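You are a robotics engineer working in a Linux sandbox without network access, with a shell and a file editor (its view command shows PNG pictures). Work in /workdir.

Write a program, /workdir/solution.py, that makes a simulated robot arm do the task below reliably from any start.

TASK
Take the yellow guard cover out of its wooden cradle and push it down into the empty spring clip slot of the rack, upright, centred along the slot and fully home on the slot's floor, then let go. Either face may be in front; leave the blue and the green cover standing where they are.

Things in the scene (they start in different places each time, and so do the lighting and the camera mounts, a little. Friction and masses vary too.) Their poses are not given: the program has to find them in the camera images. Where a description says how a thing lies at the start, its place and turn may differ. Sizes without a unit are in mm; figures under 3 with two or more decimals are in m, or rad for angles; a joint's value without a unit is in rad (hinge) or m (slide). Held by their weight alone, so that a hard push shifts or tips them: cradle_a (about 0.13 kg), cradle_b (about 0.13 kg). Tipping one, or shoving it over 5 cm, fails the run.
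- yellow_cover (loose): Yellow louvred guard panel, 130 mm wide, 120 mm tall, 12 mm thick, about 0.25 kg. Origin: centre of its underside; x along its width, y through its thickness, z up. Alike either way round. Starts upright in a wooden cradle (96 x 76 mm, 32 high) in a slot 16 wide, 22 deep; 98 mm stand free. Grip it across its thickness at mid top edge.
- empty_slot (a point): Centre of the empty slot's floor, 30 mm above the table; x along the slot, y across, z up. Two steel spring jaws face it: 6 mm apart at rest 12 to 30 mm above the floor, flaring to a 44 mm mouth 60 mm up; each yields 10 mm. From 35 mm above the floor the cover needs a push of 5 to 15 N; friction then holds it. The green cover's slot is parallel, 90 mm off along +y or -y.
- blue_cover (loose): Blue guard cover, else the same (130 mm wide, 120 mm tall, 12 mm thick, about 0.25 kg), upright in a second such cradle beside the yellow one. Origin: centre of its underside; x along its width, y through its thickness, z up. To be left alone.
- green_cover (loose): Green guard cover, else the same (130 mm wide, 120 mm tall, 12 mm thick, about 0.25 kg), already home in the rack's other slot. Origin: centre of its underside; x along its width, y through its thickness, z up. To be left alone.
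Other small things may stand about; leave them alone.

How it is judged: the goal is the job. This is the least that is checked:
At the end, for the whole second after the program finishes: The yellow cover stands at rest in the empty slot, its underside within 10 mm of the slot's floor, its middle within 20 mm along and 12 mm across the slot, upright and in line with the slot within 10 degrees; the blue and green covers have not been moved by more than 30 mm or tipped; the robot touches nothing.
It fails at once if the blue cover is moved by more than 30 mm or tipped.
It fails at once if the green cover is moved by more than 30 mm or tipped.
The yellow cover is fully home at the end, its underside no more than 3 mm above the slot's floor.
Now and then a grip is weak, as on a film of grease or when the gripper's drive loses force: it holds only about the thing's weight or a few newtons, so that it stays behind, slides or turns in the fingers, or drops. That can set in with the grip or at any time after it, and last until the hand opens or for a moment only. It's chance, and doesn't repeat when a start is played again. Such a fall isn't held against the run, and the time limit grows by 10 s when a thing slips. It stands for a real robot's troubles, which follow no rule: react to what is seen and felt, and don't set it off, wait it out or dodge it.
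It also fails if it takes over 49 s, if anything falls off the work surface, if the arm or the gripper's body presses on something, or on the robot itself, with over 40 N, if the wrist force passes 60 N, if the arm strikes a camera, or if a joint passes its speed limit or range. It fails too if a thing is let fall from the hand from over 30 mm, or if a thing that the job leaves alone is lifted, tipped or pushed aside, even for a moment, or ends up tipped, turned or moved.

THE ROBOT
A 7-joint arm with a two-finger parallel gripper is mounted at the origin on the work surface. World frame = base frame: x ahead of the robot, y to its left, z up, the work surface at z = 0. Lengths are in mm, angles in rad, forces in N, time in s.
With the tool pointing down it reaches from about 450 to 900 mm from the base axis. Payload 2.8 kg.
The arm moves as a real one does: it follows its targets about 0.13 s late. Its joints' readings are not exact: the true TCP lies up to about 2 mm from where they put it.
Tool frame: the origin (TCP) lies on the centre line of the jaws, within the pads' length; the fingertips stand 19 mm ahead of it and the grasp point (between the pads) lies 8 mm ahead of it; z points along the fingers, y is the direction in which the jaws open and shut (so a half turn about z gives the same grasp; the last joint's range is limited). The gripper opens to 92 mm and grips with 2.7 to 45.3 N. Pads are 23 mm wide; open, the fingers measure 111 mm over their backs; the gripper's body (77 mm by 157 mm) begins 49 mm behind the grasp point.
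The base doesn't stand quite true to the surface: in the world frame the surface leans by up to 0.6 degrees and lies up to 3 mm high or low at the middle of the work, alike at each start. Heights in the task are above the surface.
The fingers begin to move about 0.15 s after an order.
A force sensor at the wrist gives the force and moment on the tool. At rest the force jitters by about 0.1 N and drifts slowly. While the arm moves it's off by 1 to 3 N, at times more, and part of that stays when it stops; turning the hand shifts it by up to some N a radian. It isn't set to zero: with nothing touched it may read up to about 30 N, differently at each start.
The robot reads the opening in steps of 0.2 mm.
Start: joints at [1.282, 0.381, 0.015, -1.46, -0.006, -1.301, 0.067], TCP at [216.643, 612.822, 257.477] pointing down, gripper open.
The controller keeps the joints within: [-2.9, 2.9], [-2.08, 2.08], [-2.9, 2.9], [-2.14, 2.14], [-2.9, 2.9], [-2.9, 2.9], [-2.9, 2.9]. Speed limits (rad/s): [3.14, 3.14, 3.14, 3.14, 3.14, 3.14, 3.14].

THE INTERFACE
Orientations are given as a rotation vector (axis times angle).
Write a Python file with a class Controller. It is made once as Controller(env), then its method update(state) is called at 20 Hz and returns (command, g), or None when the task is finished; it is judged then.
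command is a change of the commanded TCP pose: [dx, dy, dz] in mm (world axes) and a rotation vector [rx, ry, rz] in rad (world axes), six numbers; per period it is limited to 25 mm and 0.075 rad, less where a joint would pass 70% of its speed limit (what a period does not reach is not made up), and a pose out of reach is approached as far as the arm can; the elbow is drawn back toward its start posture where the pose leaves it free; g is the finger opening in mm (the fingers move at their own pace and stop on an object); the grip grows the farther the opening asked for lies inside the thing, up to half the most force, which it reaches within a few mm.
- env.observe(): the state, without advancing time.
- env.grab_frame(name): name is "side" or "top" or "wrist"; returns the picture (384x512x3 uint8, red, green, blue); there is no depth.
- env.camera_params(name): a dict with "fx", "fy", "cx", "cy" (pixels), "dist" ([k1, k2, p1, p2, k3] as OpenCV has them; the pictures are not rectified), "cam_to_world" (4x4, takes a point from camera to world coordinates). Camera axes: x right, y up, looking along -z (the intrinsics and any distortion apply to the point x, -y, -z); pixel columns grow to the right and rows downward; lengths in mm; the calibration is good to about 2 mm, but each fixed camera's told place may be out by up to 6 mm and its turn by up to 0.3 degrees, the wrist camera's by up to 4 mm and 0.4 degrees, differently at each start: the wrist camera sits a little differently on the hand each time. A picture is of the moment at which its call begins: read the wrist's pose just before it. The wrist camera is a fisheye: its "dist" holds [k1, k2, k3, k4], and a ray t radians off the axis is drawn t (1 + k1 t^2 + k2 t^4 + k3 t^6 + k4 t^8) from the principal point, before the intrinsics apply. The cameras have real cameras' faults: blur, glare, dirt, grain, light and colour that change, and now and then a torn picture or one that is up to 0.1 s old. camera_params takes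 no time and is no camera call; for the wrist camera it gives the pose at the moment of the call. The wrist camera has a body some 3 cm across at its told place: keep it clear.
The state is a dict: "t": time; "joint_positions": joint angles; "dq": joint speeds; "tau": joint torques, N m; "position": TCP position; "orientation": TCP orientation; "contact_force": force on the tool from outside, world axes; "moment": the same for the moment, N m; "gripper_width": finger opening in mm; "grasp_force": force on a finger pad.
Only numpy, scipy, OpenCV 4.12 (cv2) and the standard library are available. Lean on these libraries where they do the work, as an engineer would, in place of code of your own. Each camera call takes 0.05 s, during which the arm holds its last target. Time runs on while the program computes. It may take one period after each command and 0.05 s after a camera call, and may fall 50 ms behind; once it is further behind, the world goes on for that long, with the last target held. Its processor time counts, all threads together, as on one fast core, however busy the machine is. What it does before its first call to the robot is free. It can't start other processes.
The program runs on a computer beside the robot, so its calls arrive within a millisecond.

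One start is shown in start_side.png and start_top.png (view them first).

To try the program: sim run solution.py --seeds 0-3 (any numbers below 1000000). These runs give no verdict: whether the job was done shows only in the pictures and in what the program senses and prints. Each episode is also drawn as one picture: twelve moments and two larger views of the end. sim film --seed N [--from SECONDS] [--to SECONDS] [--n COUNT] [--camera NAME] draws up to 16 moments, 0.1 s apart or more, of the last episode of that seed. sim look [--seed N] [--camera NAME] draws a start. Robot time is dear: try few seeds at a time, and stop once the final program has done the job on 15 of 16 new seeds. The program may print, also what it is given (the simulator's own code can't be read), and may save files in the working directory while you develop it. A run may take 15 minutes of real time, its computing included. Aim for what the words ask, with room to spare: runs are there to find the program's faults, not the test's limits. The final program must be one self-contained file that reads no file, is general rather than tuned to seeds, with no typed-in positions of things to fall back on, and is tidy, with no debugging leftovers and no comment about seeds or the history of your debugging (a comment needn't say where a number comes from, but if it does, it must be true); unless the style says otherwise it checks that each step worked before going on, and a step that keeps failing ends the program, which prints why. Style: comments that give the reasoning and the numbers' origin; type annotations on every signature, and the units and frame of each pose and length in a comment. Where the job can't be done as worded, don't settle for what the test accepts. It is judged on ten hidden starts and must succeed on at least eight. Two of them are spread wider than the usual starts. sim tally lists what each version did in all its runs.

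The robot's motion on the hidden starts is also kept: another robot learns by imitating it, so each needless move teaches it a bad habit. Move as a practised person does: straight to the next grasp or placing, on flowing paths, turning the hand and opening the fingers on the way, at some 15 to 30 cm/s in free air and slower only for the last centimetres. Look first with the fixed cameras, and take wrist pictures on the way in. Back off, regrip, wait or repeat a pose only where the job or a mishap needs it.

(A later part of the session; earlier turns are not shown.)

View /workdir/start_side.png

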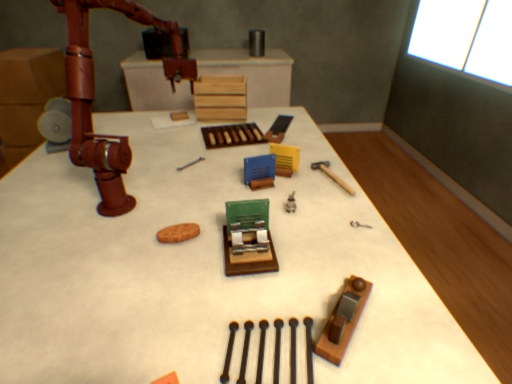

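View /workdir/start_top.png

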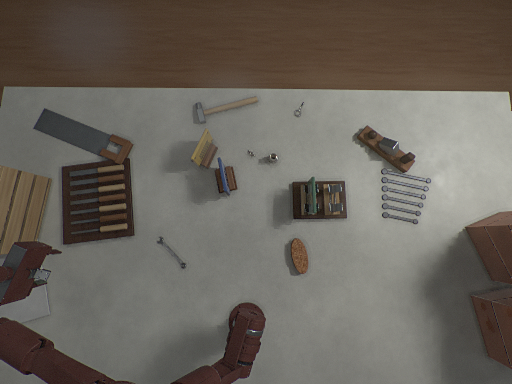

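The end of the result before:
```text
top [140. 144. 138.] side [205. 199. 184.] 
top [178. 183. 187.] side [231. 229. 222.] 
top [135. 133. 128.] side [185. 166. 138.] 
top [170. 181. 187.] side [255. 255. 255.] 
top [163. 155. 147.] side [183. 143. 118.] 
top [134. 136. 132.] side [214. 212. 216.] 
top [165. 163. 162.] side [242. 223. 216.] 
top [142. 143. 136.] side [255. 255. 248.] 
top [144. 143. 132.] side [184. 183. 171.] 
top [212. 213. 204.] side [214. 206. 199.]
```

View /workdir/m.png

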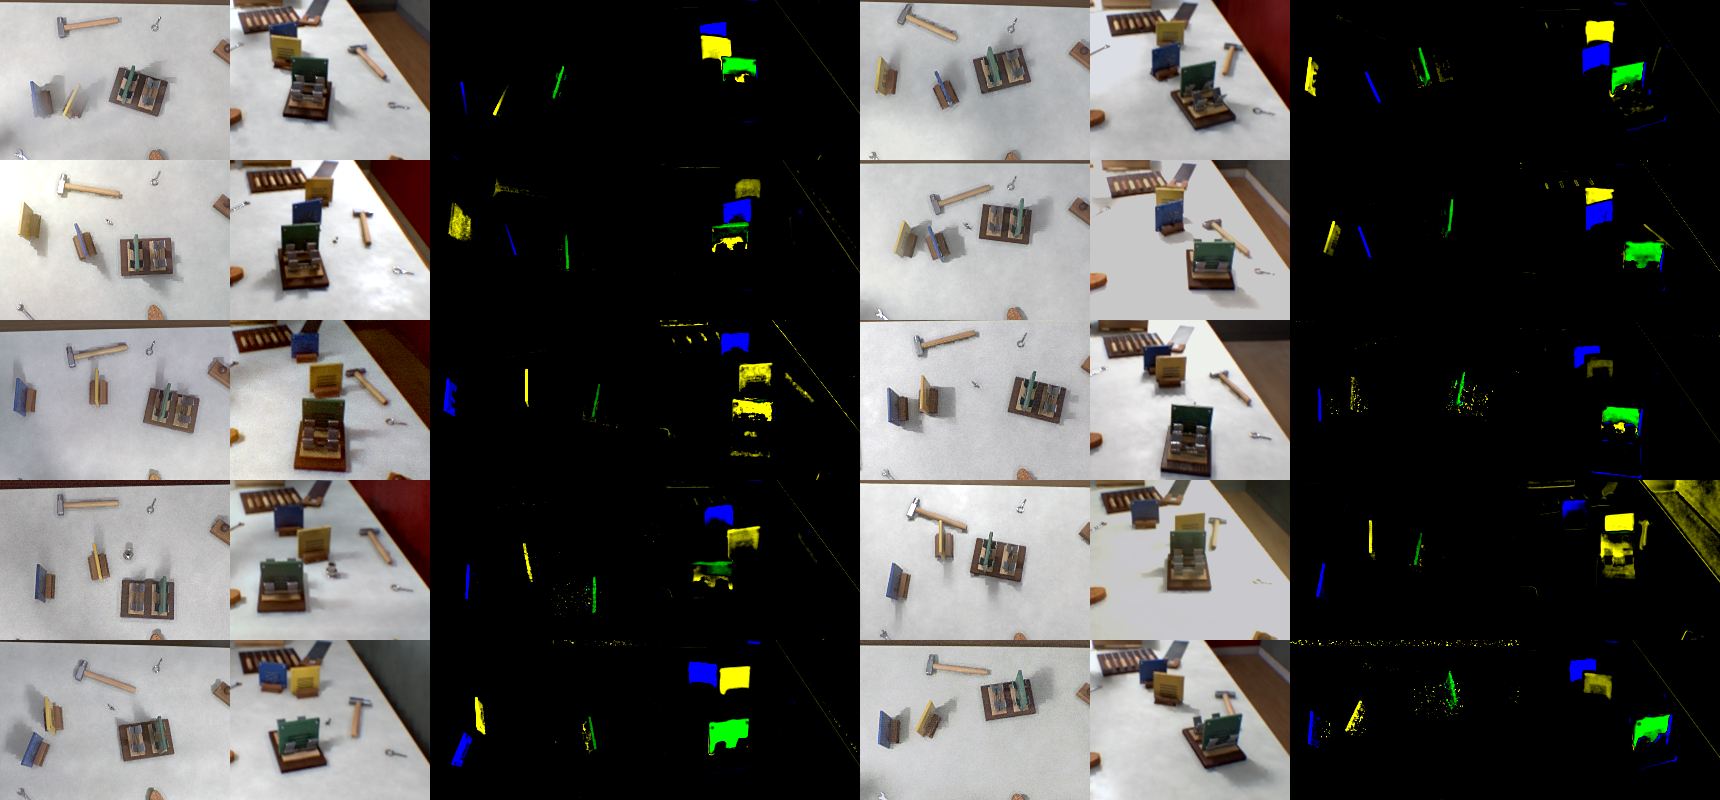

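```bash
cd /workdir; cat > per.py <<'E'
import cv2,numpy as np
from scipy.spatial.transform import Rotation
cv2.setNumThreads(1)
class View:
    def __init__(s,image,params):
        s.K=np.array([[params['fx'],0,params['cx']],[0,params['fy'],params['cy']],[0,0,1.]])
        s.dist=np.asarray(params['dist'],float)
        s.pose=np.asarray(params['cam_to_world'])@np.diag([1,-1,-1,1.])
        p=(image[60:240:4,120:400:4] if len(s.dist)==4 else image[130:330:4,120:400:4]).reshape(-1,3).astype(np.float32)
        br=p.sum(1)
        s.image=image.astype(np.float32)/np.median(p[br>=np.median(br)],0)
    def project(s,P):
        c=((P.reshape(-1,3)-s.pose[:3,3])@s.pose[:3,:3])[None]
        f=cv2.fisheye.projectPoints if len(s.dist)==4 else cv2.projectPoints
        return f(c,np.zeros(3),np.zeros(3),s.K,s.dist)[0].reshape(P.shape[:-1]+(2,))
def sample(im,px): return cv2.remap(im,px.astype(np.float32),None,cv2.INTER_LINEAR)
def tint(im,c):
    r,g,b=np.moveaxis(im,-1,0)
    v=np.maximum(np.maximum(r,g),b)+.15
    if c=='yellow': t=np.minimum(r,g)-b-.7*np.abs(r-g)
    elif c=='green': t=np.minimum(g-r,2*(g-b)+.05)+.15*np.clip(g-b,0,None)*(g>r*.95)
    else: t=b-np.maximum(r,g)
    return np.clip(t/v,0,.3)
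STEP=4.
X,Y=np.meshgrid(np.arange(330,950,STEP),np.arange(-560,560,STEP),indexing='ij')
def kernels(yaw):
    a=np.arange(-22,23)*STEP; x,y=np.meshgrid(a,a,indexing='ij')
    u=np.abs(x*np.cos(yaw)+y*np.sin(yaw)); v=np.abs(-x*np.sin(yaw)+y*np.cos(yaw))
    box=lambda a,b: np.clip((a-u)/STEP+.5,0,1)*np.clip((b-v)/STEP+.5,0,1)
    i=box(65,6); o=box(80,18)-i; e=box(85,6)-i
    return (i/i.sum()-.7*o/o.sum()).astype(np.float32),((i-.5*e)/i.sum()).astype(np.float32)
def find(top,side,c,z):
    def plane(v,t,z): return sample(t,v.project(np.dstack([X,Y,np.full_like(X,z)])))
    T=plane(top,tint(cv2.GaussianBlur(top.image,(0,0),.6),c),z)
    ts=tint(cv2.GaussianBlur(side.image,(0,0),.8),c)
    S=plane(side,ts,z-15)-plane(side,ts,z+15)
    best=np.zeros_like(T); ang=np.zeros_like(T)
    for yaw in np.radians(np.arange(-90,90,4)):
        k1,k2=kernels(yaw)
        sc=np.maximum(cv2.filter2D(T,-1,k1),0)*(np.maximum(cv2.dilate(cv2.filter2D(S,-1,k2),np.ones((7,7))),0)+.01)
        ang[sc>best]=yaw; best=np.maximum(best,sc)
    i=np.unravel_index(best.argmax(),best.shape)
    sec=best[np.hypot(X-X[i],Y-Y[i])>90].max()
    return np.array([X[i],Y[i],ang[i]]),best[i],sec
def frame(x,y,z,yaw):
    T=np.eye(4);T[:3,:3]=Rotation.from_euler('z',yaw).as_matrix();T[:3,3]=x,y,z;return T
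def app(T,P): return P@T[:3,:3].T+T[:3,3]
E
cat > t1.py <<'E'
from per import *
import pickle,glob,time
T=[]
for f in sorted(glob.glob('data/p_*')):
    d=pickle.load(open(f,'rb'))
    vs=[View(np.median(d[n][1],0),d[n][0]) for n in ('top','side')]
    ims=[cv2.resize(np.clip(v.image[...,::-1]*200,0,255).astype(np.uint8),None,fx=3,fy=3,interpolation=cv2.INTER_CUBIC) for v in vs]
    t=time.process_time()
    for c,z in (('yellow',130),('green',150),('blue',130)):
        p,b,s=find(*vs,c,z); print(c,p.round(2),'%.4f %.4f'%(b,s),end=' | ')
        P=app(frame(p[0],p[1],z,p[2]),np.array([[65,6,0],[65,-6,0],[-65,-6,0],[-65,6,0.]]))
        for v,im in zip(vs,ims): cv2.polylines(im,[np.int32((v.project(P)*3+1)*16)],True,(0,0,255),1,cv2.LINE_AA,4)
    print(time.process_time()-t)
    T.append(cv2.resize(np.hstack([ims[0][270:750,420:1110],ims[1][360:840,570:1170]]),None,fx=.7,fy=.7,interpolation=cv2.INTER_AREA))
cv2.imwrite('m.png',np.vstack([np.hstack(T[i:i+2]) for i in range(0,10,2)]))
E
python3 t1.py
```

View /workdir/m.png

```text
yellow [ 4.98e+02  1.32e+02 -3.80e-01] 0.0287 0.0049 | green [ 5.54e+02 -7.60e+01 -3.10e-01] 0.0283 0.0028 | blue [5.06e+02 2.72e+02 2.40e-01] 0.0369 0.0040 | 0.9589020879999999
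yellow [ 5.9e+02  3.2e+02 -3.0e-02] 0.0507 0.0046 | green [ 6.34e+02 -1.00e+02  3.10e-01] 0.0321 0.0029 | blue [5.46e+02 8.40e+01 4.50e-01] 0.0555 0.0058 | 0.9626185709999997
yellow [6.14e+02 3.04e+02 1.70e-01] 0.0202 0.0043 | green [ 5.06e+02 -1.16e+02  3.00e-02] 0.0279 0.0030 | blue [5.58e+02 9.60e+01 3.10e-01] 0.0429 0.0047 | 0.8863112699999998
yellow [ 5.82e+02  2.48e+02 -2.40e-01] 0.0314 0.0030 | green [ 6.54e+02 -2.08e+02 -1.00e-01] 0.0320 0.0038 | blue [5.62e+02 1.16e+02 3.80e-01] 0.0524 0.0060 | 0.9026776869999997
yellow [ 6.5e+02  2.8e+01 -3.0e-02] 0.0480 0.0047 | green [ 5.78e+02 -2.28e+02 -2.40e-01] 0.0115 0.0015 | blue [ 6.22e+02  3.32e+02 -3.00e-02] 0.0463 0.0060 | 1.021573301
yellow [ 5.94e+02  1.92e+02 -3.00e-02] 0.0148 0.0023 | green [ 6.02e+02 -2.08e+02 -2.40e-01] 0.0283 0.0026 | blue [5.50e+02 3.12e+02 1.00e-01] 0.0424 0.0038 | 0.9545908469999995
yellow [5.82e+02 2.80e+01 1.70e-01] 0.0332 0.0037 | green [ 4.50e+02 -2.08e+02 -1.00e-01] 0.0139 0.0017 | blue [ 5.10e+02  2.44e+02 -3.00e-02] 0.0450 0.0034 | 1.022314626
yellow [6.62e+02 1.24e+02 3.00e-02] 0.0323 0.0050 | green [ 6.06e+02 -5.60e+01 -1.70e-01] 0.0124 0.0011 | blue [ 4.86e+02  3.00e+02 -1.00e-01] 0.0284 0.0022 | 1.3108026369999983
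yellow [5.90e+02 2.32e+02 1.00e-01] 0.0494 0.0057 | green [ 5.22e+02 -2.00e+02  1.70e-01] 0.0352 0.0031 | blue [ 4.54e+02  2.92e+02 -3.10e-01] 0.0489 0.0039 | 1.356371524
yellow [ 6.02e+02  1.76e+02 -3.80e-01] 0.0258 0.0036 | green [ 7.06e+02 -1.92e+02  1.70e-01] 0.0280 0.0031 | blue [5.54e+02 3.36e+02 3.00e-02] 0.0503 0.0058 | 1.4098520249999993
```

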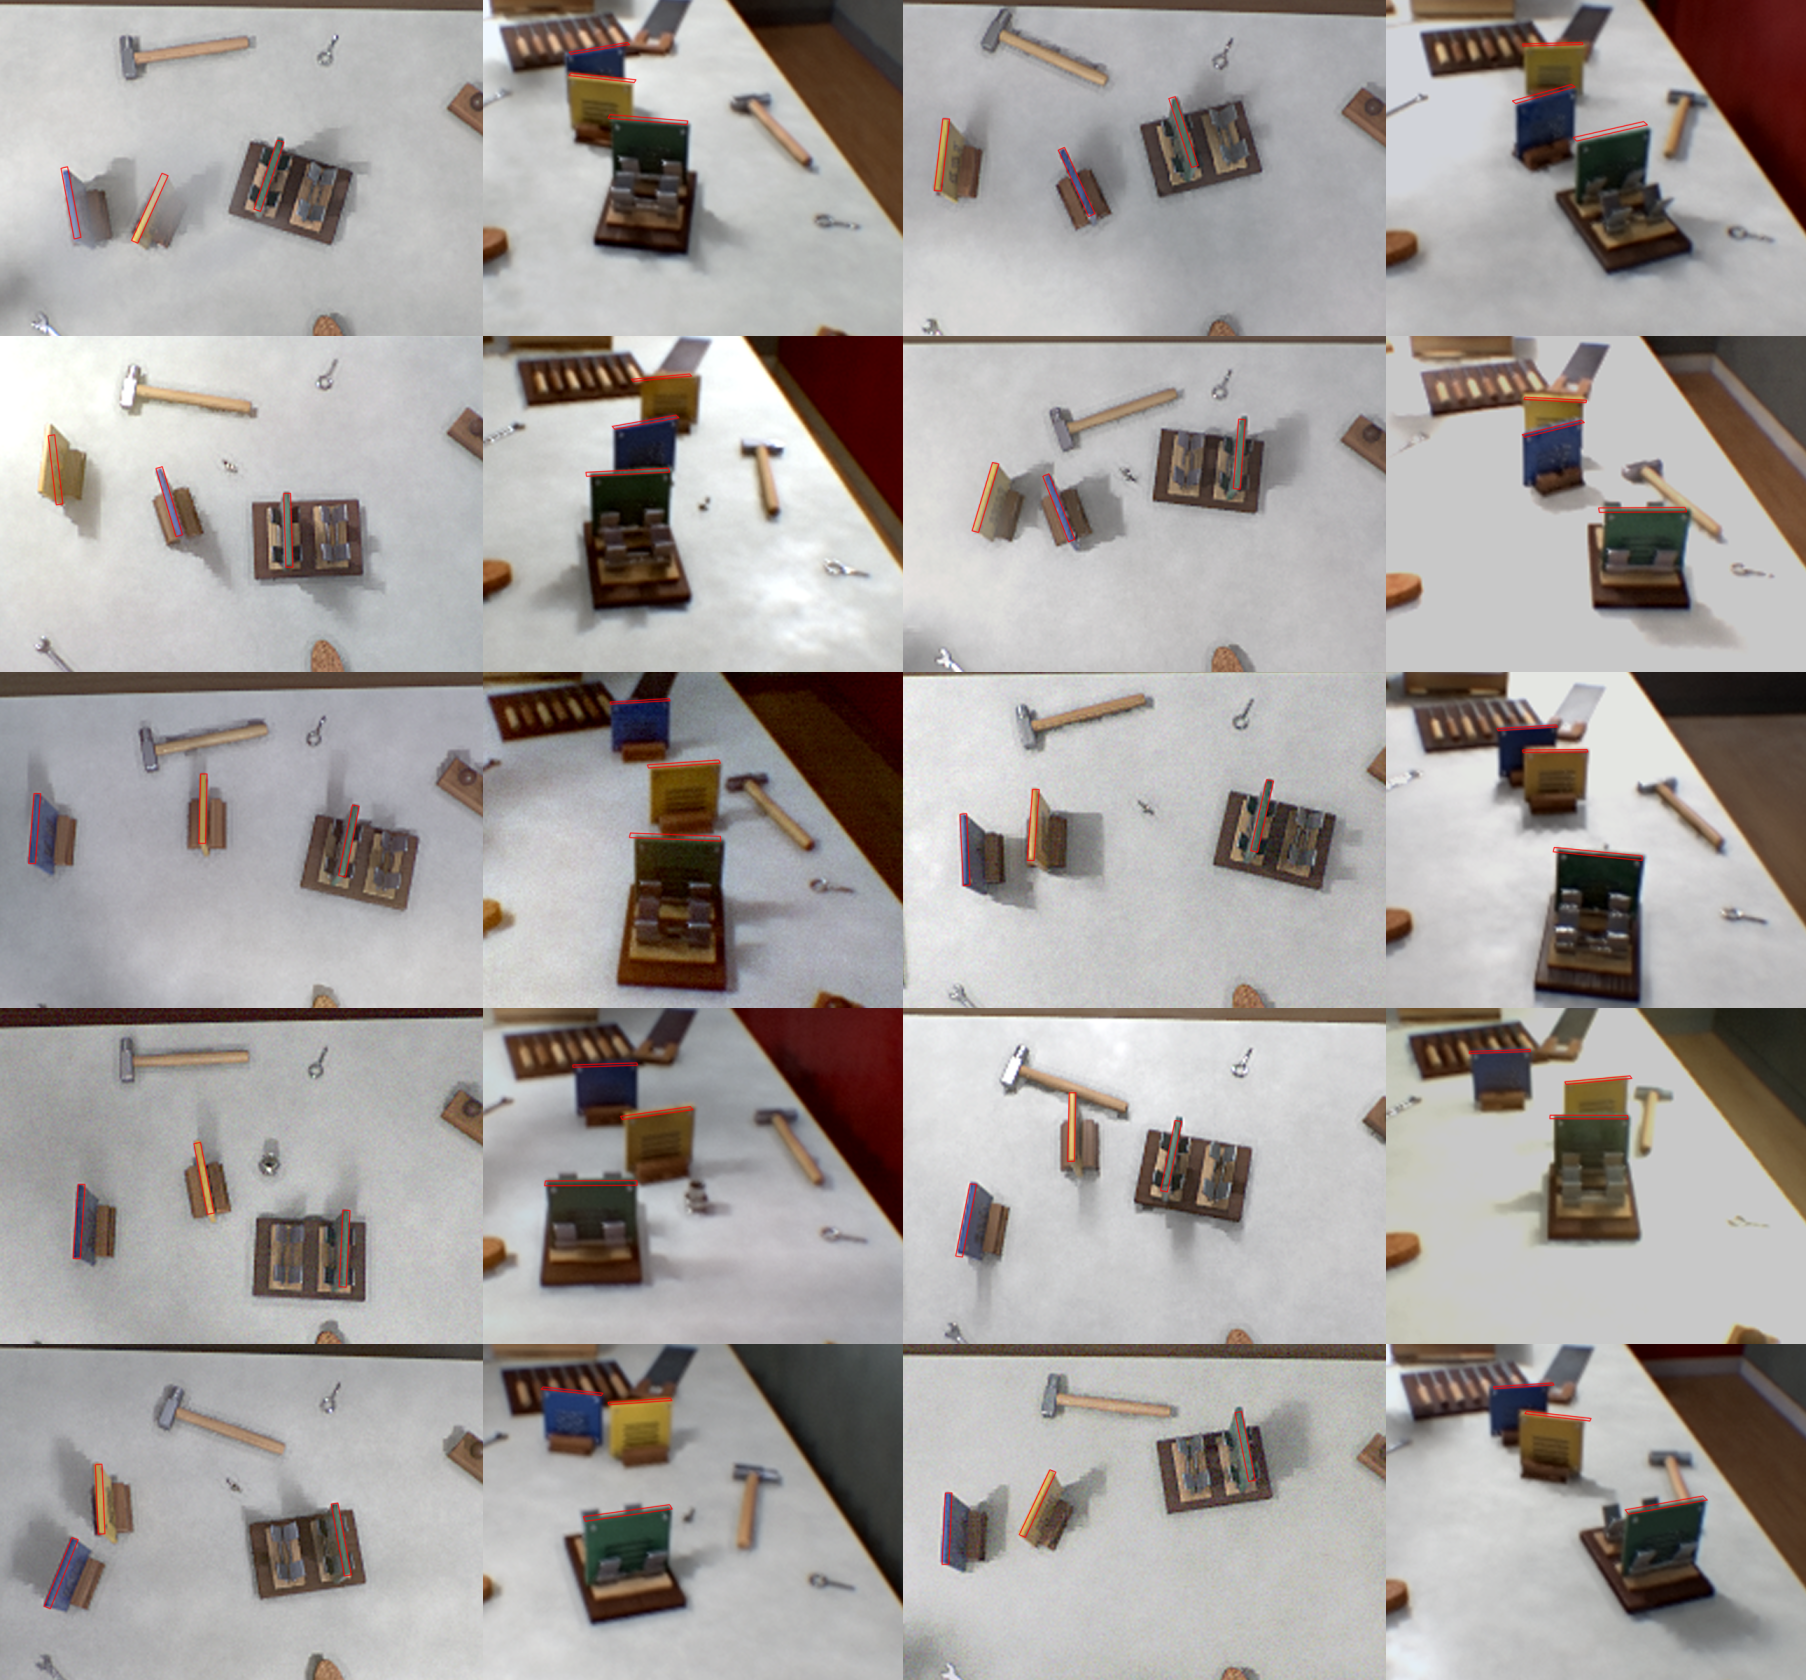

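```bash
cd /workdir; cat per.py > ex.py; cat >> ex.py <<'E'
import pickle,time
def down(yaw): return Rotation.from_euler('z',yaw)*Rotation.from_euler('x',np.pi)
class Controller:
    def __init__(s,env):
        s.env=env; s.st=env.observe(); s.p=s.st['position'].copy(); s.R=Rotation.from_rotvec(s.st['orientation']); s.g=92
        s.log=[]; s.pics=[]; s.gen=s.run()
    def update(s,st):
        s.st=st; s.log.append((st,s.p.copy(),s.R.as_rotvec(),s.g))
        r=next(s.gen,None)
        if r is None: pickle.dump((s.log,s.pics),open('/workdir/data/e_%d.pkl'%time.time(),'wb'))
        return r
    def pic(s,n,tag=''):
        st=s.env.observe();p=s.env.camera_params(n); im=s.env.grab_frame(n); s.pics.append((n,tag,st,p,im)); return im,p
    def move(s,p,R,T,pics=()):
        p0=s.p.copy();R0=s.R;n=int(T*20);rv=(R*R0.inv()).as_rotvec()
        for i in range(1,n+1):
            u=i/n;u=u*u*(3-2*u)
            q=p0+(np.array(p)-p0)*u;Q=Rotation.from_rotvec(rv*u)*R0
            c=np.r_[q-s.p,(Q*s.R.inv()).as_rotvec()];s.p=q;s.R=Q
            yield c,s.g
            if i in pics: s.pic('wrist','mv')
    def run(s):
        top=View(*s.pic('top'));side=View(*s.pic('side'));s.pic('wrist')
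        y=find(top,side,'yellow',130)[0];g=find(top,side,'green',150)[0];print(y,g)
        s.g=50
        yield from s.move([y[0],y[1],215],down(y[2]),3,(40,50))
        yield from s.move(s.p,s.R,.5); s.pic('wrist')
        yield from s.move([y[0],y[1],165],s.R,.6)
        yield from s.move(s.p,s.R,.4); s.pic('wrist')
        yield from s.move([y[0],y[1],115],s.R,.8)
        yield from s.move(s.p,s.R,.4); s.pic('wrist')
        s.g=0
        yield from s.move(s.p,s.R,1.2); s.pic('wrist');s.pic('side')
        yield from s.move([y[0],y[1],280],s.R,1.3)
        yield from s.move(s.p,s.R,.4); s.pic('wrist');s.pic('side')
        t=app(frame(g[0],g[1],0,g[2]),np.array([0,-90.,0]))
        yield from s.move([t[0],t[1],280],down(g[2]),2.4,(24,34))
        yield from s.move([t[0],t[1],210],s.R,.8)
        yield from s.move(s.p,s.R,.4); s.pic('wrist');s.pic('side');s.pic('top')
        f0=s.st['contact_force'][2]
        while s.p[2]>120 and s.st['contact_force'][2]-f0<24:
            s.p[2]-=1.
            yield np.array([0,0,-1,0,0,0.]),s.g
        yield from s.move(s.p,s.R,.4); s.pic('wrist');s.pic('side')
        s.g=45
        yield from s.move(s.p,s.R,.7); s.pic('wrist')
        yield from s.move(s.p+[0,0,80],s.R,.8)
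        yield from s.move(s.p,s.R,.3); s.pic('wrist');s.pic('side')
E
sim run ex.py --seeds 1; python3 -c "
import pickle,glob,cv2,numpy as np
from scipy.spatial.transform import Rotation as R
np.set_printoptions(precision=2,suppress=True,linewidth=200)
log,pics=pickle.load(open(sorted(glob.glob('data/e_*'))[-1],'rb'))
for st,p,r,g in log[::3]: print('%.2f'%st['t'],p.round(1),(st['position']-p).round(1),np.degrees((R.from_rotvec(st['orientation'])*R.from_rotvec(r).inv()).as_rotvec()).round(1),(st['contact_force']-log[0][0]['contact_force']).round(1),st['moment'],'%.1f %.1f'%(st['gripper_width'],st['grasp_force']))
W=[p[4][...,::-1] for p in pics if p[0]=='wrist'][1:]
print(len(W))
W=(W+[W[0]*0]*4)[:16]
cv2.imwrite('m.png',np.vstack([np.hstack(W[i:i+4]) for i in range(0,16,4)]))
"
```

View /workdir/m.png

```text
seed 1: ran (21.75 s, 0.55 s of it while the program computed)
  peaks (forces smoothed over 0.04 s; joint_speed as a share of its limit): {'wrist_N': 29.57, 'joint_speed': 0.25}
  printed:
    [ 5.90000000e+02  3.20000000e+02 -3.49065848e-02] [ 6.34000000e+02 -1.00000000e+02  3.14159274e-01]
seed 1 drawn, picture: /workdir/pics/film_11_1.png
1 run
0.00 [215.8 613.3 255.4] [0. 0. 0.] [0. 0. 0.] [0. 0. 0.] [-0.09  0.03 -0.1 ] 91.5 0.0
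0.85 [218.5 611.2 255.1] [-2.7  2.2  0.3] [0.  0.  0.5] [-0.1  0.1  0.2] [-0.1   0.03 -0.11] 91.5 0.0
1.00 [226.3 605.1 254.3] [-9.   7.3  2. ] [ 0.1 -0.1  1.6] [-1.5  0.5  1. ] [-0.05  0.15 -0.11] 63.7 0.0
1.15 [238.5 595.5 253. ] [-11.    9.1   3. ] [ 0.1 -0.2  2.2] [-1.5 -0.4 -1.4] [-0.09  0.04 -0.11] 50.6 0.0
1.30 [254.7 582.8 251.2] [-13.1  10.7   3.5] [ 0.1 -0.2  2.7] [-1.   0.   1.8] [-0.08  0.05 -0.1 ] 50.0 0.0
1.45 [274.3 567.5 249.1] [-15.3  12.5   3.9] [ 0.1 -0.3  3.2] [ 1.1  1.1 -0.8] [-0.09  0.04 -0.11] 50.0 0.0
1.60 [296.6 550.  246.7] [-17.4  14.1   4.2] [ 0.  -0.3  3.6] [-2.   2.1 -1.8] [-0.09  0.04 -0.1 ] 50.0 0.0
1.75 [321.2 530.7 244. ] [-19.3  15.6   4.4] [ 0.  -0.3  4. ] [-1.9  0.3 -0.8] [-0.08  0.05 -0.12] 50.0 0.0
1.90 [347.5 510.1 241.2] [-20.7  16.7   4.5] [ 0.  -0.3  4.3] [-1.   0.3  1.7] [-0.09  0.06 -0.13] 50.0 0.0
2.05 [374.9 488.6 238.2] [-21.8  17.5   5.1] [ 0.  -0.3  4.4] [-2.2 -0.1  0.4] [-0.07  0.06 -0.14] 50.0 0.0
2.20 [402.9 466.7 235.2] [-22.2  17.9   6.6] [ 0.1 -0.3  4.5] [-0.8  0.9 -1.9] [-0.08  0.07 -0.14] 50.0 0.0
2.35 [430.9 444.7 232.2] [-22.9  17.2   4.9] [-0.1 -0.2  4.6] [-2.5  0.2  1.1] [-0.06  0.07 -0.14] 50.0 0.0
2.50 [458.3 423.2 229.2] [-22.7  16.6   3.6] [-0.2 -0.1  4.5] [-1.8  0.5  0.3] [-0.06  0.07 -0.15] 50.0 0.0
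2.65 [484.6 402.6 226.4] [-21.4  16.4   3.9] [-0.2 -0.2  4.3] [-2.7  0.   1.5] [-0.06  0.06 -0.14] 50.0 0.0
2.85 [509.2 383.4 223.7] [-14.7   9.6   3.6] [-0.3 -0.1  3.1] [-3.3 -0.8  0.5] [-0.06  0.08 -0.15] 50.0 0.0
3.00 [531.5 365.8 221.3] [-19.   15.6   3.8] [-0.2 -0.1  3.8] [-5.9 -0.8 -0.3] [-0.04  0.09 -0.16] 50.0 0.0
3.15 [551.1 350.5 219.2] [-15.2  12.9   3.8] [-0.1 -0.3  3.3] [-3.9 -0.1  1. ] [-0.05  0.08 -0.15] 50.0 0.0
3.35 [567.3 337.8 217.5] [-7.1  4.9  2.9] [-0.2 -0.2  1.7] [-5.6 -1.7 -0.6] [-0.08  0.04 -0.15] 50.0 0.0
3.50 [579.5 328.2 216.1] [-9.   7.3  3.4] [-0.2 -0.2  2. ] [-5.4  0.2 -0.5] [-0.04  0.08 -0.15] 50.0 0.0
3.65 [587.3 322.1 215.3] [-6.   5.1  2.9] [-0.2 -0.2  1.4] [-4.9  0.1 -1.6] [-0.04  0.08 -0.15] 50.0 0.0
3.80 [590. 320. 215.] [-0.8 -0.4  2.3] [-0.2 -0.2  0.3] [-4.3 -0.1 -0.1] [-0.05  0.05 -0.15] 50.0 0.0
3.95 [590. 320. 215.] [ 1.1 -1.   1.7] [-0.2 -0.1  0. ] [-5.5 -0.1 -0.6] [-0.05  0.07 -0.15] 50.0 0.0
4.10 [590. 320. 215.] [ 1.4 -0.1  0.9] [-0.2 -0.1  0.1] [-5.5  0.3 -0.5] [-0.03  0.08 -0.16] 50.0 0.0
4.25 [590. 320. 215.] [1.6 0.4 1.8] [-0.2 -0.2  0.1] [-5.1 -0.1 -0.3] [-0.03  0.08 -0.15] 50.0 0.0
4.45 [590.  320.  211.3] [ 1.2 -0.1  5.6] [-0.2 -0.2  0.1] [-5.5  0.   0.2] [-0.03  0.09 -0.16] 50.0 0.0
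4.60 [590.  320.  196.2] [ 1.1 -0.2 15.7] [-0.1 -0.3  0.1] [-4.4 -0.3  1. ] [-0.04  0.08 -0.16] 50.0 0.0
4.75 [590. 320. 178.] [ 1.  -0.3 19.1] [-0.1 -0.3  0.1] [-4.4  0.3  0.9] [-0.03  0.07 -0.16] 50.0 0.0
4.90 [590. 320. 166.] [ 0.7 -0.5 12.9] [-0.2 -0.2  0.1] [-5.3  0.2 -0.1] [-0.04  0.07 -0.16] 50.0 0.0
5.05 [590. 320. 165.] [ 0.6 -0.6  3.8] [-0.2 -0.1  0.1] [-5.7  0.1 -0.2] [-0.04  0.07 -0.15] 50.0 0.0
5.20 [590. 320. 165.] [ 0.9 -0.5  2. ] [-0.2 -0.2  0.1] [-5.1  0.3  0.2] [-0.03  0.08 -0.15] 50.0 0.0
5.35 [590. 320. 165.] [ 0.9 -0.5  0.9] [-0.3 -0.1  0.1] [-5.1 -0.   0.2] [-0.04  0.06 -0.15] 50.0 0.0
5.55 [590.  320.  160.4] [ 0.9 -0.5  4.5] [-0.3 -0.1  0.1] [-4.8  0.   0.7] [-0.03  0.07 -0.15] 50.0 0.0
5.70 [590.  320.  149.2] [ 1.  -0.4 12.1] [-0.1 -0.3  0.1] [-5.5 -0.1  0. ] [-0.04  0.08 -0.15] 50.0 0.0
5.85 [590.  320.  135.3] [ 1.  -0.3 15.2] [-0.1 -0.3  0.1] [-5.2  0.2  0. ] [-0.04  0.08 -0.15] 50.0 0.0
6.00 [590.  320.  122.8] [ 0.9 -0.5 13.3] [-0.2 -0.2  0.1] [-6.3 -1.1  0.6] [-0.04  0.08 -0.16] 50.0 0.0
6.15 [590.  320.  115.6] [ 0.8 -0.5  8.4] [-0.2 -0.2  0.1] [-4.8  0.5 -0.3] [-0.02  0.07 -0.15] 50.0 0.0
6.30 [590. 320. 115.] [ 0.7 -0.6  3. ] [-0.2 -0.1  0.1] [-5.   0.1 -0.5] [-0.04  0.07 -0.16] 50.0 0.0
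6.45 [590. 320. 115.] [ 0.9 -0.5  2. ] [-0.2 -0.2  0.1] [-5.2  0.1 -0.1] [-0.03  0.07 -0.16] 50.0 0.0
6.60 [590. 320. 115.] [ 0.8 -0.5  1.4] [-0.2 -0.1  0.1] [-4.9  0.4 -0.1] [-0.03  0.07 -0.15] 50.0 0.0
6.80 [590. 320. 115.] [ 0.7 -0.6  0.8] [-0.3 -0.1  0.1] [-5.2  0.4 -0.4] [-0.03  0.07 -0.15] 50.0 0.0
6.95 [590. 320. 115.] [ 0.7 -0.6  0.6] [-0.3 -0.1  0.1] [-5.2  0.5  0. ] [-0.04  0.07 -0.14] 22.1 0.0
7.10 [590. 320. 115.] [ 0.6 -0.6  0.8] [-0.3 -0.1  0.2] [-4.8  0.1 -1.5] [-0.    0.02 -0.15] 12.0 22.6
7.25 [590. 320. 115.] [ 0.3 -0.7  0.9] [-0.3 -0.1  0.2] [-5.2 -0.  -2.5] [-0.03  0.08 -0.15] 12.0 22.6
7.40 [590. 320. 115.] [ 0.5 -0.6  1.4] [-0.2 -0.1  0.1] [-4.9 -0.2 -2.5] [-0.04  0.07 -0.15] 12.0 22.6
7.55 [590. 320. 115.] [ 0.7 -0.5  1.8] [-0.2 -0.1  0.1] [-5.2 -0.1 -2.5] [-0.03  0.08 -0.16] 12.0 22.6
7.70 [590. 320. 115.] [ 0.8 -0.5  2. ] [-0.2 -0.2  0.1] [-5.  -0.2 -2.5] [-0.04  0.08 -0.15] 12.0 22.6
7.85 [590. 320. 115.] [ 0.8 -0.5  2. ] [-0.2 -0.2  0.1] [-5.2  0.2 -2.4] [-0.03  0.08 -0.16] 12.0 22.6
8.10 [590.  320.  121.1] [ 0.8 -0.5 -3.4] [-0.2 -0.2  0.1] [-5.1  0.3 -2.3] [-0.01  0.04 -0.15] 12.0 22.6
8.25 [590.  320.  137.3] [ -1.3  -1.8 -13. ] [-0.4  0.1  0.1] [-6.2  0.3 -3.5] [-0.02  0.1  -0.15] 12.0 22.6
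8.40 [590.  320.  160.6] [ -0.5  -1.4 -18. ] [-0.3  0.1  0.1] [-4.2 -0.1 -2.2] [-0.04  0.09 -0.15] 12.0 22.6
8.55 [590. 320. 188.] [  1.1  -0.3 -20.6] [-0.2 -0.2  0.1] [-5.6  1.  -2.9] [-0.04  0.09 -0.15] 12.0 22.6
8.70 [590.  320.  216.4] [  1.2  -0.3 -21.5] [-0.1 -0.3  0.1] [-4.9 -0.1 -3.9] [-0.02  0.09 -0.16] 12.0 22.6
8.85 [590.  320.  242.7] [  1.3  -0.3 -19.8] [-0.1 -0.3  0.1] [-4.6 -1.2 -2.3] [-0.03  0.09 -0.16] 12.0 22.6
9.00 [590. 320. 264.] [  1.3  -0.3 -15.5] [-0.1 -0.3  0.1] [-5.2 -0.6 -3.2] [-0.03  0.08 -0.16] 12.0 22.6
9.15 [590.  320.  277.2] [ 1.1 -0.4 -8.8] [-0.1 -0.3  0.1] [-4.9  0.2 -1.4] [-0.03  0.08 -0.16] 12.0 22.6
9.30 [590. 320. 280.] [ 1.  -0.4 -0.6] [-0.2 -0.2  0.1] [-4.6  0.8 -2.1] [-0.03  0.07 -0.15] 12.0 22.6
9.45 [590. 320. 280.] [ 0.8 -0.5  1.5] [-0.2 -0.2  0.1] [-5.2  0.1 -2.6] [-0.03  0.09 -0.16] 12.0 22.6
9.60 [590. 320. 280.] [ 0.8 -0.5  1.6] [-0.2 -0.1  0.1] [-4.9  0.2 -2.6] [-0.03  0.08 -0.16] 12.0 22.6
9.85 [590.4 317.4 280. ] [0.5 2.  2. ] [-0.2 -0.2 -0. ] [-5.3  0.2 -2.5] [-0.03  0.07 -0.15] 12.0 22.6
10.00 [592.2 304.7 280. ] [-1.2 13.4  3.7] [-0.1 -0.3 -0.1] [-5.1  2.2 -2.7] [ 0.18  0.16 -0.15] 12.0 22.6
10.15 [595.3 282.5 280. ] [-2.2 20.8  3.2] [-0.1 -0.3 -0.3] [-4.8  0.2 -0.9] [ 0.02  0.09 -0.16] 12.0 22.6
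10.30 [599.6 252.5 280. ] [-2.6 25.9  2.9] [-0.2 -0.3 -0.7] [-2.4 -1.3 -2.2] [-0.    0.09 -0.15] 12.0 22.6
10.45 [604.8 216.1 280. ] [-3.1 31.1  3. ] [-0.2 -0.3 -1. ] [-5.   0.3 -0.3] [-0.    0.08 -0.16] 12.0 22.6
10.60 [610.6 174.7 280. ] [-3.5 35.2  3.1] [-0.2 -0.3 -1.1] [-2.4  0.1 -3. ] [-0.01  0.09 -0.15] 12.0 22.6
10.75 [617.  129.8 280. ] [-3.8 38.1  3.1] [-0.2 -0.3 -1.3] [-4.7  0.9 -4.1] [-0.02  0.09 -0.15] 12.0 22.6
10.90 [623.7  83.  280. ] [-3.9 39.7  3.2] [-0.2 -0.3 -1.4] [-4.6  1.  -1. ] [-0.03  0.08 -0.15] 12.0 22.6
11.10 [630.4  35.7 280. ] [-3.9 26.8  3.9] [-0.4 -0.2 -1.9] [-5.1 -2.  -0.5] [-0.21  0.07 -0.15] 12.0 22.6
11.25 [637.  -10.7 280. ] [-6.8 40.   3.3] [-0.1 -0.1 -1.2] [-3.   1.4 -1.3] [ 0.05  0.09 -0.15] 12.0 22.6
11.40 [643.2 -54.5 280. ] [-5.4 36.7  3.7] [-0.2 -0.4 -1.4] [-3.  -1.  -5.2] [-0.06  0.08 -0.15] 12.0 22.6
11.60 [648.9 -94.4 280. ] [-4.4 18.5  3.6] [-0.3 -0.3 -1.3] [-6.  -1.8 -3. ] [-0.25  0.08 -0.14] 12.0 22.6
11.75 [ 653.8 -128.9  280. ] [-5.9 28.2  3.7] [-0.1 -0.1 -1. ] [-3.5  0.7 -2. ] [ 0.21  0.06 -0.15] 12.0 22.6
11.90 [ 657.7 -156.5  280. ] [-4.4 20.7  3.9] [-0.2 -0.4 -1.1] [-4.2  0.4 -0.2] [-0.07  0.05 -0.15] 12.0 22.6
12.05 [ 660.4 -175.6  280. ] [-4.1 12.4  3.7] [-0.2 -0.3 -1. ] [-2.4 -0.9 -2.8] [-0.09  0.08 -0.14] 12.0 22.6
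12.20 [ 661.7 -184.9  280. ] [-2.3  4.9  3.4] [-0.2 -0.3 -0.6] [-3.8 -0.2 -1.9] [-0.12  0.08 -0.15] 12.0 22.6
12.35 [ 661.8 -185.6  277. ] [-0.3 -0.5  5.4] [-0.2 -0.3 -0.1] [-3.1 -1.2 -2.5] [-0.1   0.05 -0.15] 12.0 22.6
12.50 [ 661.8 -185.6  263.8] [ 0.8 -0.2 15. ] [-0.1 -0.2  0.1] [-4.4 -0.4 -0.5] [-0.07  0.07 -0.15] 12.0 22.6
12.65 [ 661.8 -185.6  245. ] [ 2.7  0.4 18.7] [-0.2 -0.5  0.2] [-3.1 -0.5 -1. ] [-0.07  0.06 -0.15] 12.0 22.6
12.80 [ 661.8 -185.6  226.2] [ 1.8  2.  17.8] [-0.1 -0.2  0.3] [-3.4 -1.  -2.3] [-0.07  0.09 -0.15] 12.0 22.6
12.95 [ 661.8 -185.6  213. ] [ 1.3  1.  13. ] [-0.1 -0.2  0.2] [-3.1 -0.1 -1.4] [-0.06  0.08 -0.16] 12.0 22.6
13.10 [ 661.8 -185.6  210. ] [ 1.1 -0.   4.7] [-0.1 -0.2  0.1] [-4.   0.1 -2.8] [-0.07  0.08 -0.15] 12.0 22.6
13.25 [ 661.8 -185.6  210. ] [ 1.1 -0.6  2.4] [-0.1 -0.3  0.1] [-3.5 -0.3 -2.2] [-0.07  0.08 -0.15] 12.0 22.6
13.40 [ 661.8 -185.6  210. ] [ 1.1 -0.7  1.7] [-0.1 -0.2  0.1] [-3.7 -0.7 -2.3] [-0.06  0.07 -0.16] 12.0 22.6
13.70 [ 661.8 -185.6  208. ] [ 0.9 -0.6  2.9] [-0.1 -0.2  0.1] [-3.7 -0.6 -2.7] [-0.06  0.08 -0.15] 12.0 22.6
13.85 [ 661.8 -185.6  205. ] [ 0.9 -0.5  4.3] [-0.1 -0.2  0.1] [-3.4 -0.2 -3.2] [-0.06  0.08 -0.15] 12.0 22.6
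14.00 [ 661.8 -185.6  202. ] [ 0.9 -0.5  5.3] [-0.1 -0.3  0.1] [-3.5 -0.6 -2.5] [-0.06  0.08 -0.15] 12.0 22.6
14.15 [ 661.8 -185.6  199. ] [ 0.9 -0.5  5.8] [-0.2 -0.3  0.1] [-3.  -0.5 -2.2] [-0.06  0.07 -0.15] 12.0 22.6
14.30 [ 661.8 -185.6  196. ] [ 0.8 -0.5  5.3] [-0.1 -0.3  0.1] [-3.7 -0.6 -2.4] [-0.06  0.08 -0.15] 12.0 22.6
14.45 [ 661.8 -185.6  193. ] [ 0.8 -0.5  4.8] [-0.1 -0.2  0.1] [-4.6 -0.  -2.8] [-0.06  0.08 -0.14] 12.0 22.6
14.60 [ 661.8 -185.6  190. ] [ 0.9 -0.5  4.7] [-0.1 -0.2  0.1] [-3.3 -0.2 -2.9] [-0.07  0.08 -0.15] 12.0 22.6
14.75 [ 661.8 -185.6  187. ] [ 0.9 -0.5  4.6] [-0.1 -0.2  0.1] [-3.2 -0.8 -2.8] [-0.06  0.08 -0.15] 12.0 22.6
14.90 [ 661.8 -185.6  184. ] [ 0.9 -0.5  4.6] [-0.1 -0.2  0.1] [-3.6 -0.7 -2.5] [-0.06  0.08 -0.15] 12.0 22.6
15.05 [ 661.8 -185.6  181. ] [ 0.9 -0.5  4.6] [-0.1 -0.2  0.1] [-3.9 -0.4 -2.5] [-0.06  0.08 -0.15] 12.0 22.6
15.20 [ 661.8 -185.6  178. ] [ 1.  -1.   4.9] [-0.2 -0.3 -0.2] [-3.5 -1.5 -2.6] [-0.19  0.   -0.19] 12.0 22.6
15.35 [ 661.8 -185.6  175. ] [ 0.1 -3.4  4.8] [-0.2 -0.2 -0.3] [-3.3 -2.  -2.2] [-0.22  0.07 -0.16] 12.0 22.6
15.50 [ 661.8 -185.6  172. ] [ 0.6 -3.9  5.5] [-0.4 -0.3 -0.2] [-2.8 -2.3 -1. ] [-0.48 -0.14 -0.23] 12.0 22.6
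15.65 [ 661.8 -185.6  169. ] [ 0.6 -4.6  5.9] [-0.5 -0.3 -0.1] [-3.  -3.  -0.5] [-0.66 -0.27 -0.27] 12.0 22.7
15.80 [ 661.8 -185.6  166. ] [ 0.2 -4.6  5.8] [-0.5 -0.3 -0.2] [-2.9 -3.8 -0.2] [-0.9  -0.23 -0.3 ] 12.0 22.7
15.95 [ 661.8 -185.6  163. ] [ 0.7 -3.6  5.8] [-0.4 -0.3 -0.1] [-2.8 -5.2  1.6] [-1.15 -0.33 -0.35] 12.0 22.8
16.10 [ 661.8 -185.6  160. ] [ 1.  -3.   5.8] [-0.3 -0.3 -0. ] [-2.9 -6.2  2.1] [-1.34 -0.44 -0.37] 12.0 22.8
16.25 [ 661.8 -185.6  157. ] [ 1.  -2.6  5.9] [-0.3 -0.4 -0.1] [-2.2 -5.4 -1.6] [-1.38 -0.39 -0.42] 12.0 22.9
16.40 [ 661.8 -185.6  154. ] [ 0.1 -2.1  3.6] [-0.2 -0.2 -0.1] [-1.9 -6.3 -1.3] [-1.52 -0.41 -0.43] 12.0 23.0
16.55 [ 661.8 -185.6  151. ] [ 0.  -2.2  3.5] [-0.2 -0.1 -0.1] [-2.5 -6.2 -1.7] [-1.51 -0.38 -0.43] 12.0 23.0
16.70 [ 661.8 -185.6  148. ] [-0.  -2.2  3.5] [-0.2 -0.1 -0.1] [-2.3 -6.2 -1.3] [-1.51 -0.37 -0.43] 12.0 22.9
16.85 [ 661.8 -185.6  145. ] [-0.1 -2.2  3.5] [-0.2 -0.1 -0.1] [-2.  -6.4 -1.6] [-1.49 -0.37 -0.43] 12.0 22.9
17.00 [ 661.8 -185.6  142. ] [-0.  -2.2  3.5] [-0.2 -0.1 -0.1] [-2.2 -6.4 -0.8] [-1.49 -0.36 -0.43] 12.0 22.9
17.15 [ 661.8 -185.6  139. ] [-0.1 -2.3  3.5] [-0.2 -0.1 -0.1] [-1.7 -5.8 -1.5] [-1.47 -0.36 -0.43] 12.0 22.9
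17.30 [ 661.8 -185.6  136. ] [-0.1 -2.3  3.5] [-0.1 -0.1 -0.2] [-2.1 -6.5 -1.5] [-1.46 -0.36 -0.43] 12.0 22.9
17.45 [ 661.8 -185.6  133. ] [-0.1 -2.3  3.5] [-0.1 -0.1 -0.2] [-2.1 -6.2 -0.8] [-1.45 -0.35 -0.44] 12.0 22.9
17.60 [ 661.8 -185.6  130. ] [ 0.  -2.8  5. ] [-0.2 -0.2 -0.2] [-4.5 -6.1  5.4] [-1.26  0.09 -0.41] 12.0 22.7
17.75 [ 661.8 -185.6  127. ] [ 0.4 -3.1  7.9] [-0.2 -0.3 -0.2] [-4.9 -5.5 11.3] [-1.09  0.29 -0.41] 12.0 22.7
17.90 [ 661.8 -185.6  124. ] [ 0.5 -3.3 10.8] [-0.3 -0.3 -0.2] [-7.1 -4.3 17.9] [-0.84  0.73 -0.41] 12.0 22.6
18.05 [ 661.8 -185.6  122. ] [ 0.9 -3.7 12.7] [-0.3 -0.4 -0.2] [-9.5 -3.6 25.1] [-0.59  1.26 -0.4 ] 12.0 22.6
18.20 [ 661.8 -185.6  122. ] [ 1.  -3.8 12.7] [-0.3 -0.4 -0.2] [-10.9  -3.2  27.8] [-0.46  1.55 -0.39] 12.0 22.6
18.35 [ 661.8 -185.6  122. ] [ 1.1 -3.8 12.6] [-0.3 -0.4 -0.2] [-10.6  -3.2  28.2] [-0.45  1.52 -0.43] 12.0 22.7
18.60 [ 661.8 -185.6  122. ] [ 1.1 -3.9 12.7] [-0.3 -0.4 -0.2] [-11.7  -2.9  28.6] [-0.41  1.6  -0.42] 12.0 22.7
18.75 [ 661.8 -185.6  122. ] [1.6 3.2 3.1] [ 0.2 -0.3  0.3] [-4.5 -2.1  2.6] [-0.37  0.13 -0.15] 27.8 0.9
18.90 [ 661.8 -185.6  122. ] [1.6 7.1 0.2] [ 0.4 -0.1  0.6] [-3.6 -1.3  0.5] [-0.07  0.07 -0.16] 44.1 0.0
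19.05 [ 661.8 -185.6  122. ] [1.4 5.2 0.2] [ 0.2 -0.1  0.5] [-3.6 -0.5 -0.2] [-0.06  0.06 -0.16] 44.9 0.0
19.20 [ 661.8 -185.6  122. ] [1.  3.7 0.4] [ 0.1 -0.1  0.4] [-3.9 -0.9  0.2] [-0.05  0.07 -0.15] 45.1 0.0
19.40 [ 661.8 -185.6  129.4] [ 0.   1.  -6.8] [-0.  -0.   0.2] [-3.  -1.1 -0.5] [-0.07  0.07 -0.16] 45.1 0.0
19.55 [ 661.8 -185.6  147.3] [ -0.3  -0.  -15.5] [-0.   0.1  0.1] [-3.7 -0.9 -1.1] [-0.06  0.07 -0.15] 45.1 0.0
19.70 [ 661.8 -185.6  169.5] [  0.4  -1.1 -17.2] [-0.1 -0.1  0. ] [-4.9 -2.   0.7] [-0.06  0.07 -0.15] 45.1 0.0
19.85 [ 661.8 -185.6  189.5] [  0.5  -1.8 -14.5] [-0.2 -0.2 -0. ] [-3.9 -0.9 -0.4] [-0.07  0.08 -0.16] 45.1 0.0
20.00 [ 661.8 -185.6  201.1] [ 0.8 -1.2 -7.4] [-0.2 -0.3  0. ] [-4.1 -0.7  0.3] [-0.05  0.08 -0.16] 45.1 0.0
20.15 [ 661.8 -185.6  202. ] [ 1.  -0.8  0.8] [-0.2 -0.3  0.1] [-4.1 -0.4  0.4] [-0.06  0.09 -0.15] 45.1 0.0
20.30 [ 661.8 -185.6  202. ] [ 0.7 -0.5  1.7] [-0.1 -0.2  0.1] [-3.8 -0.6 -0.5] [-0.06  0.08 -0.15] 45.1 0.0
13
```

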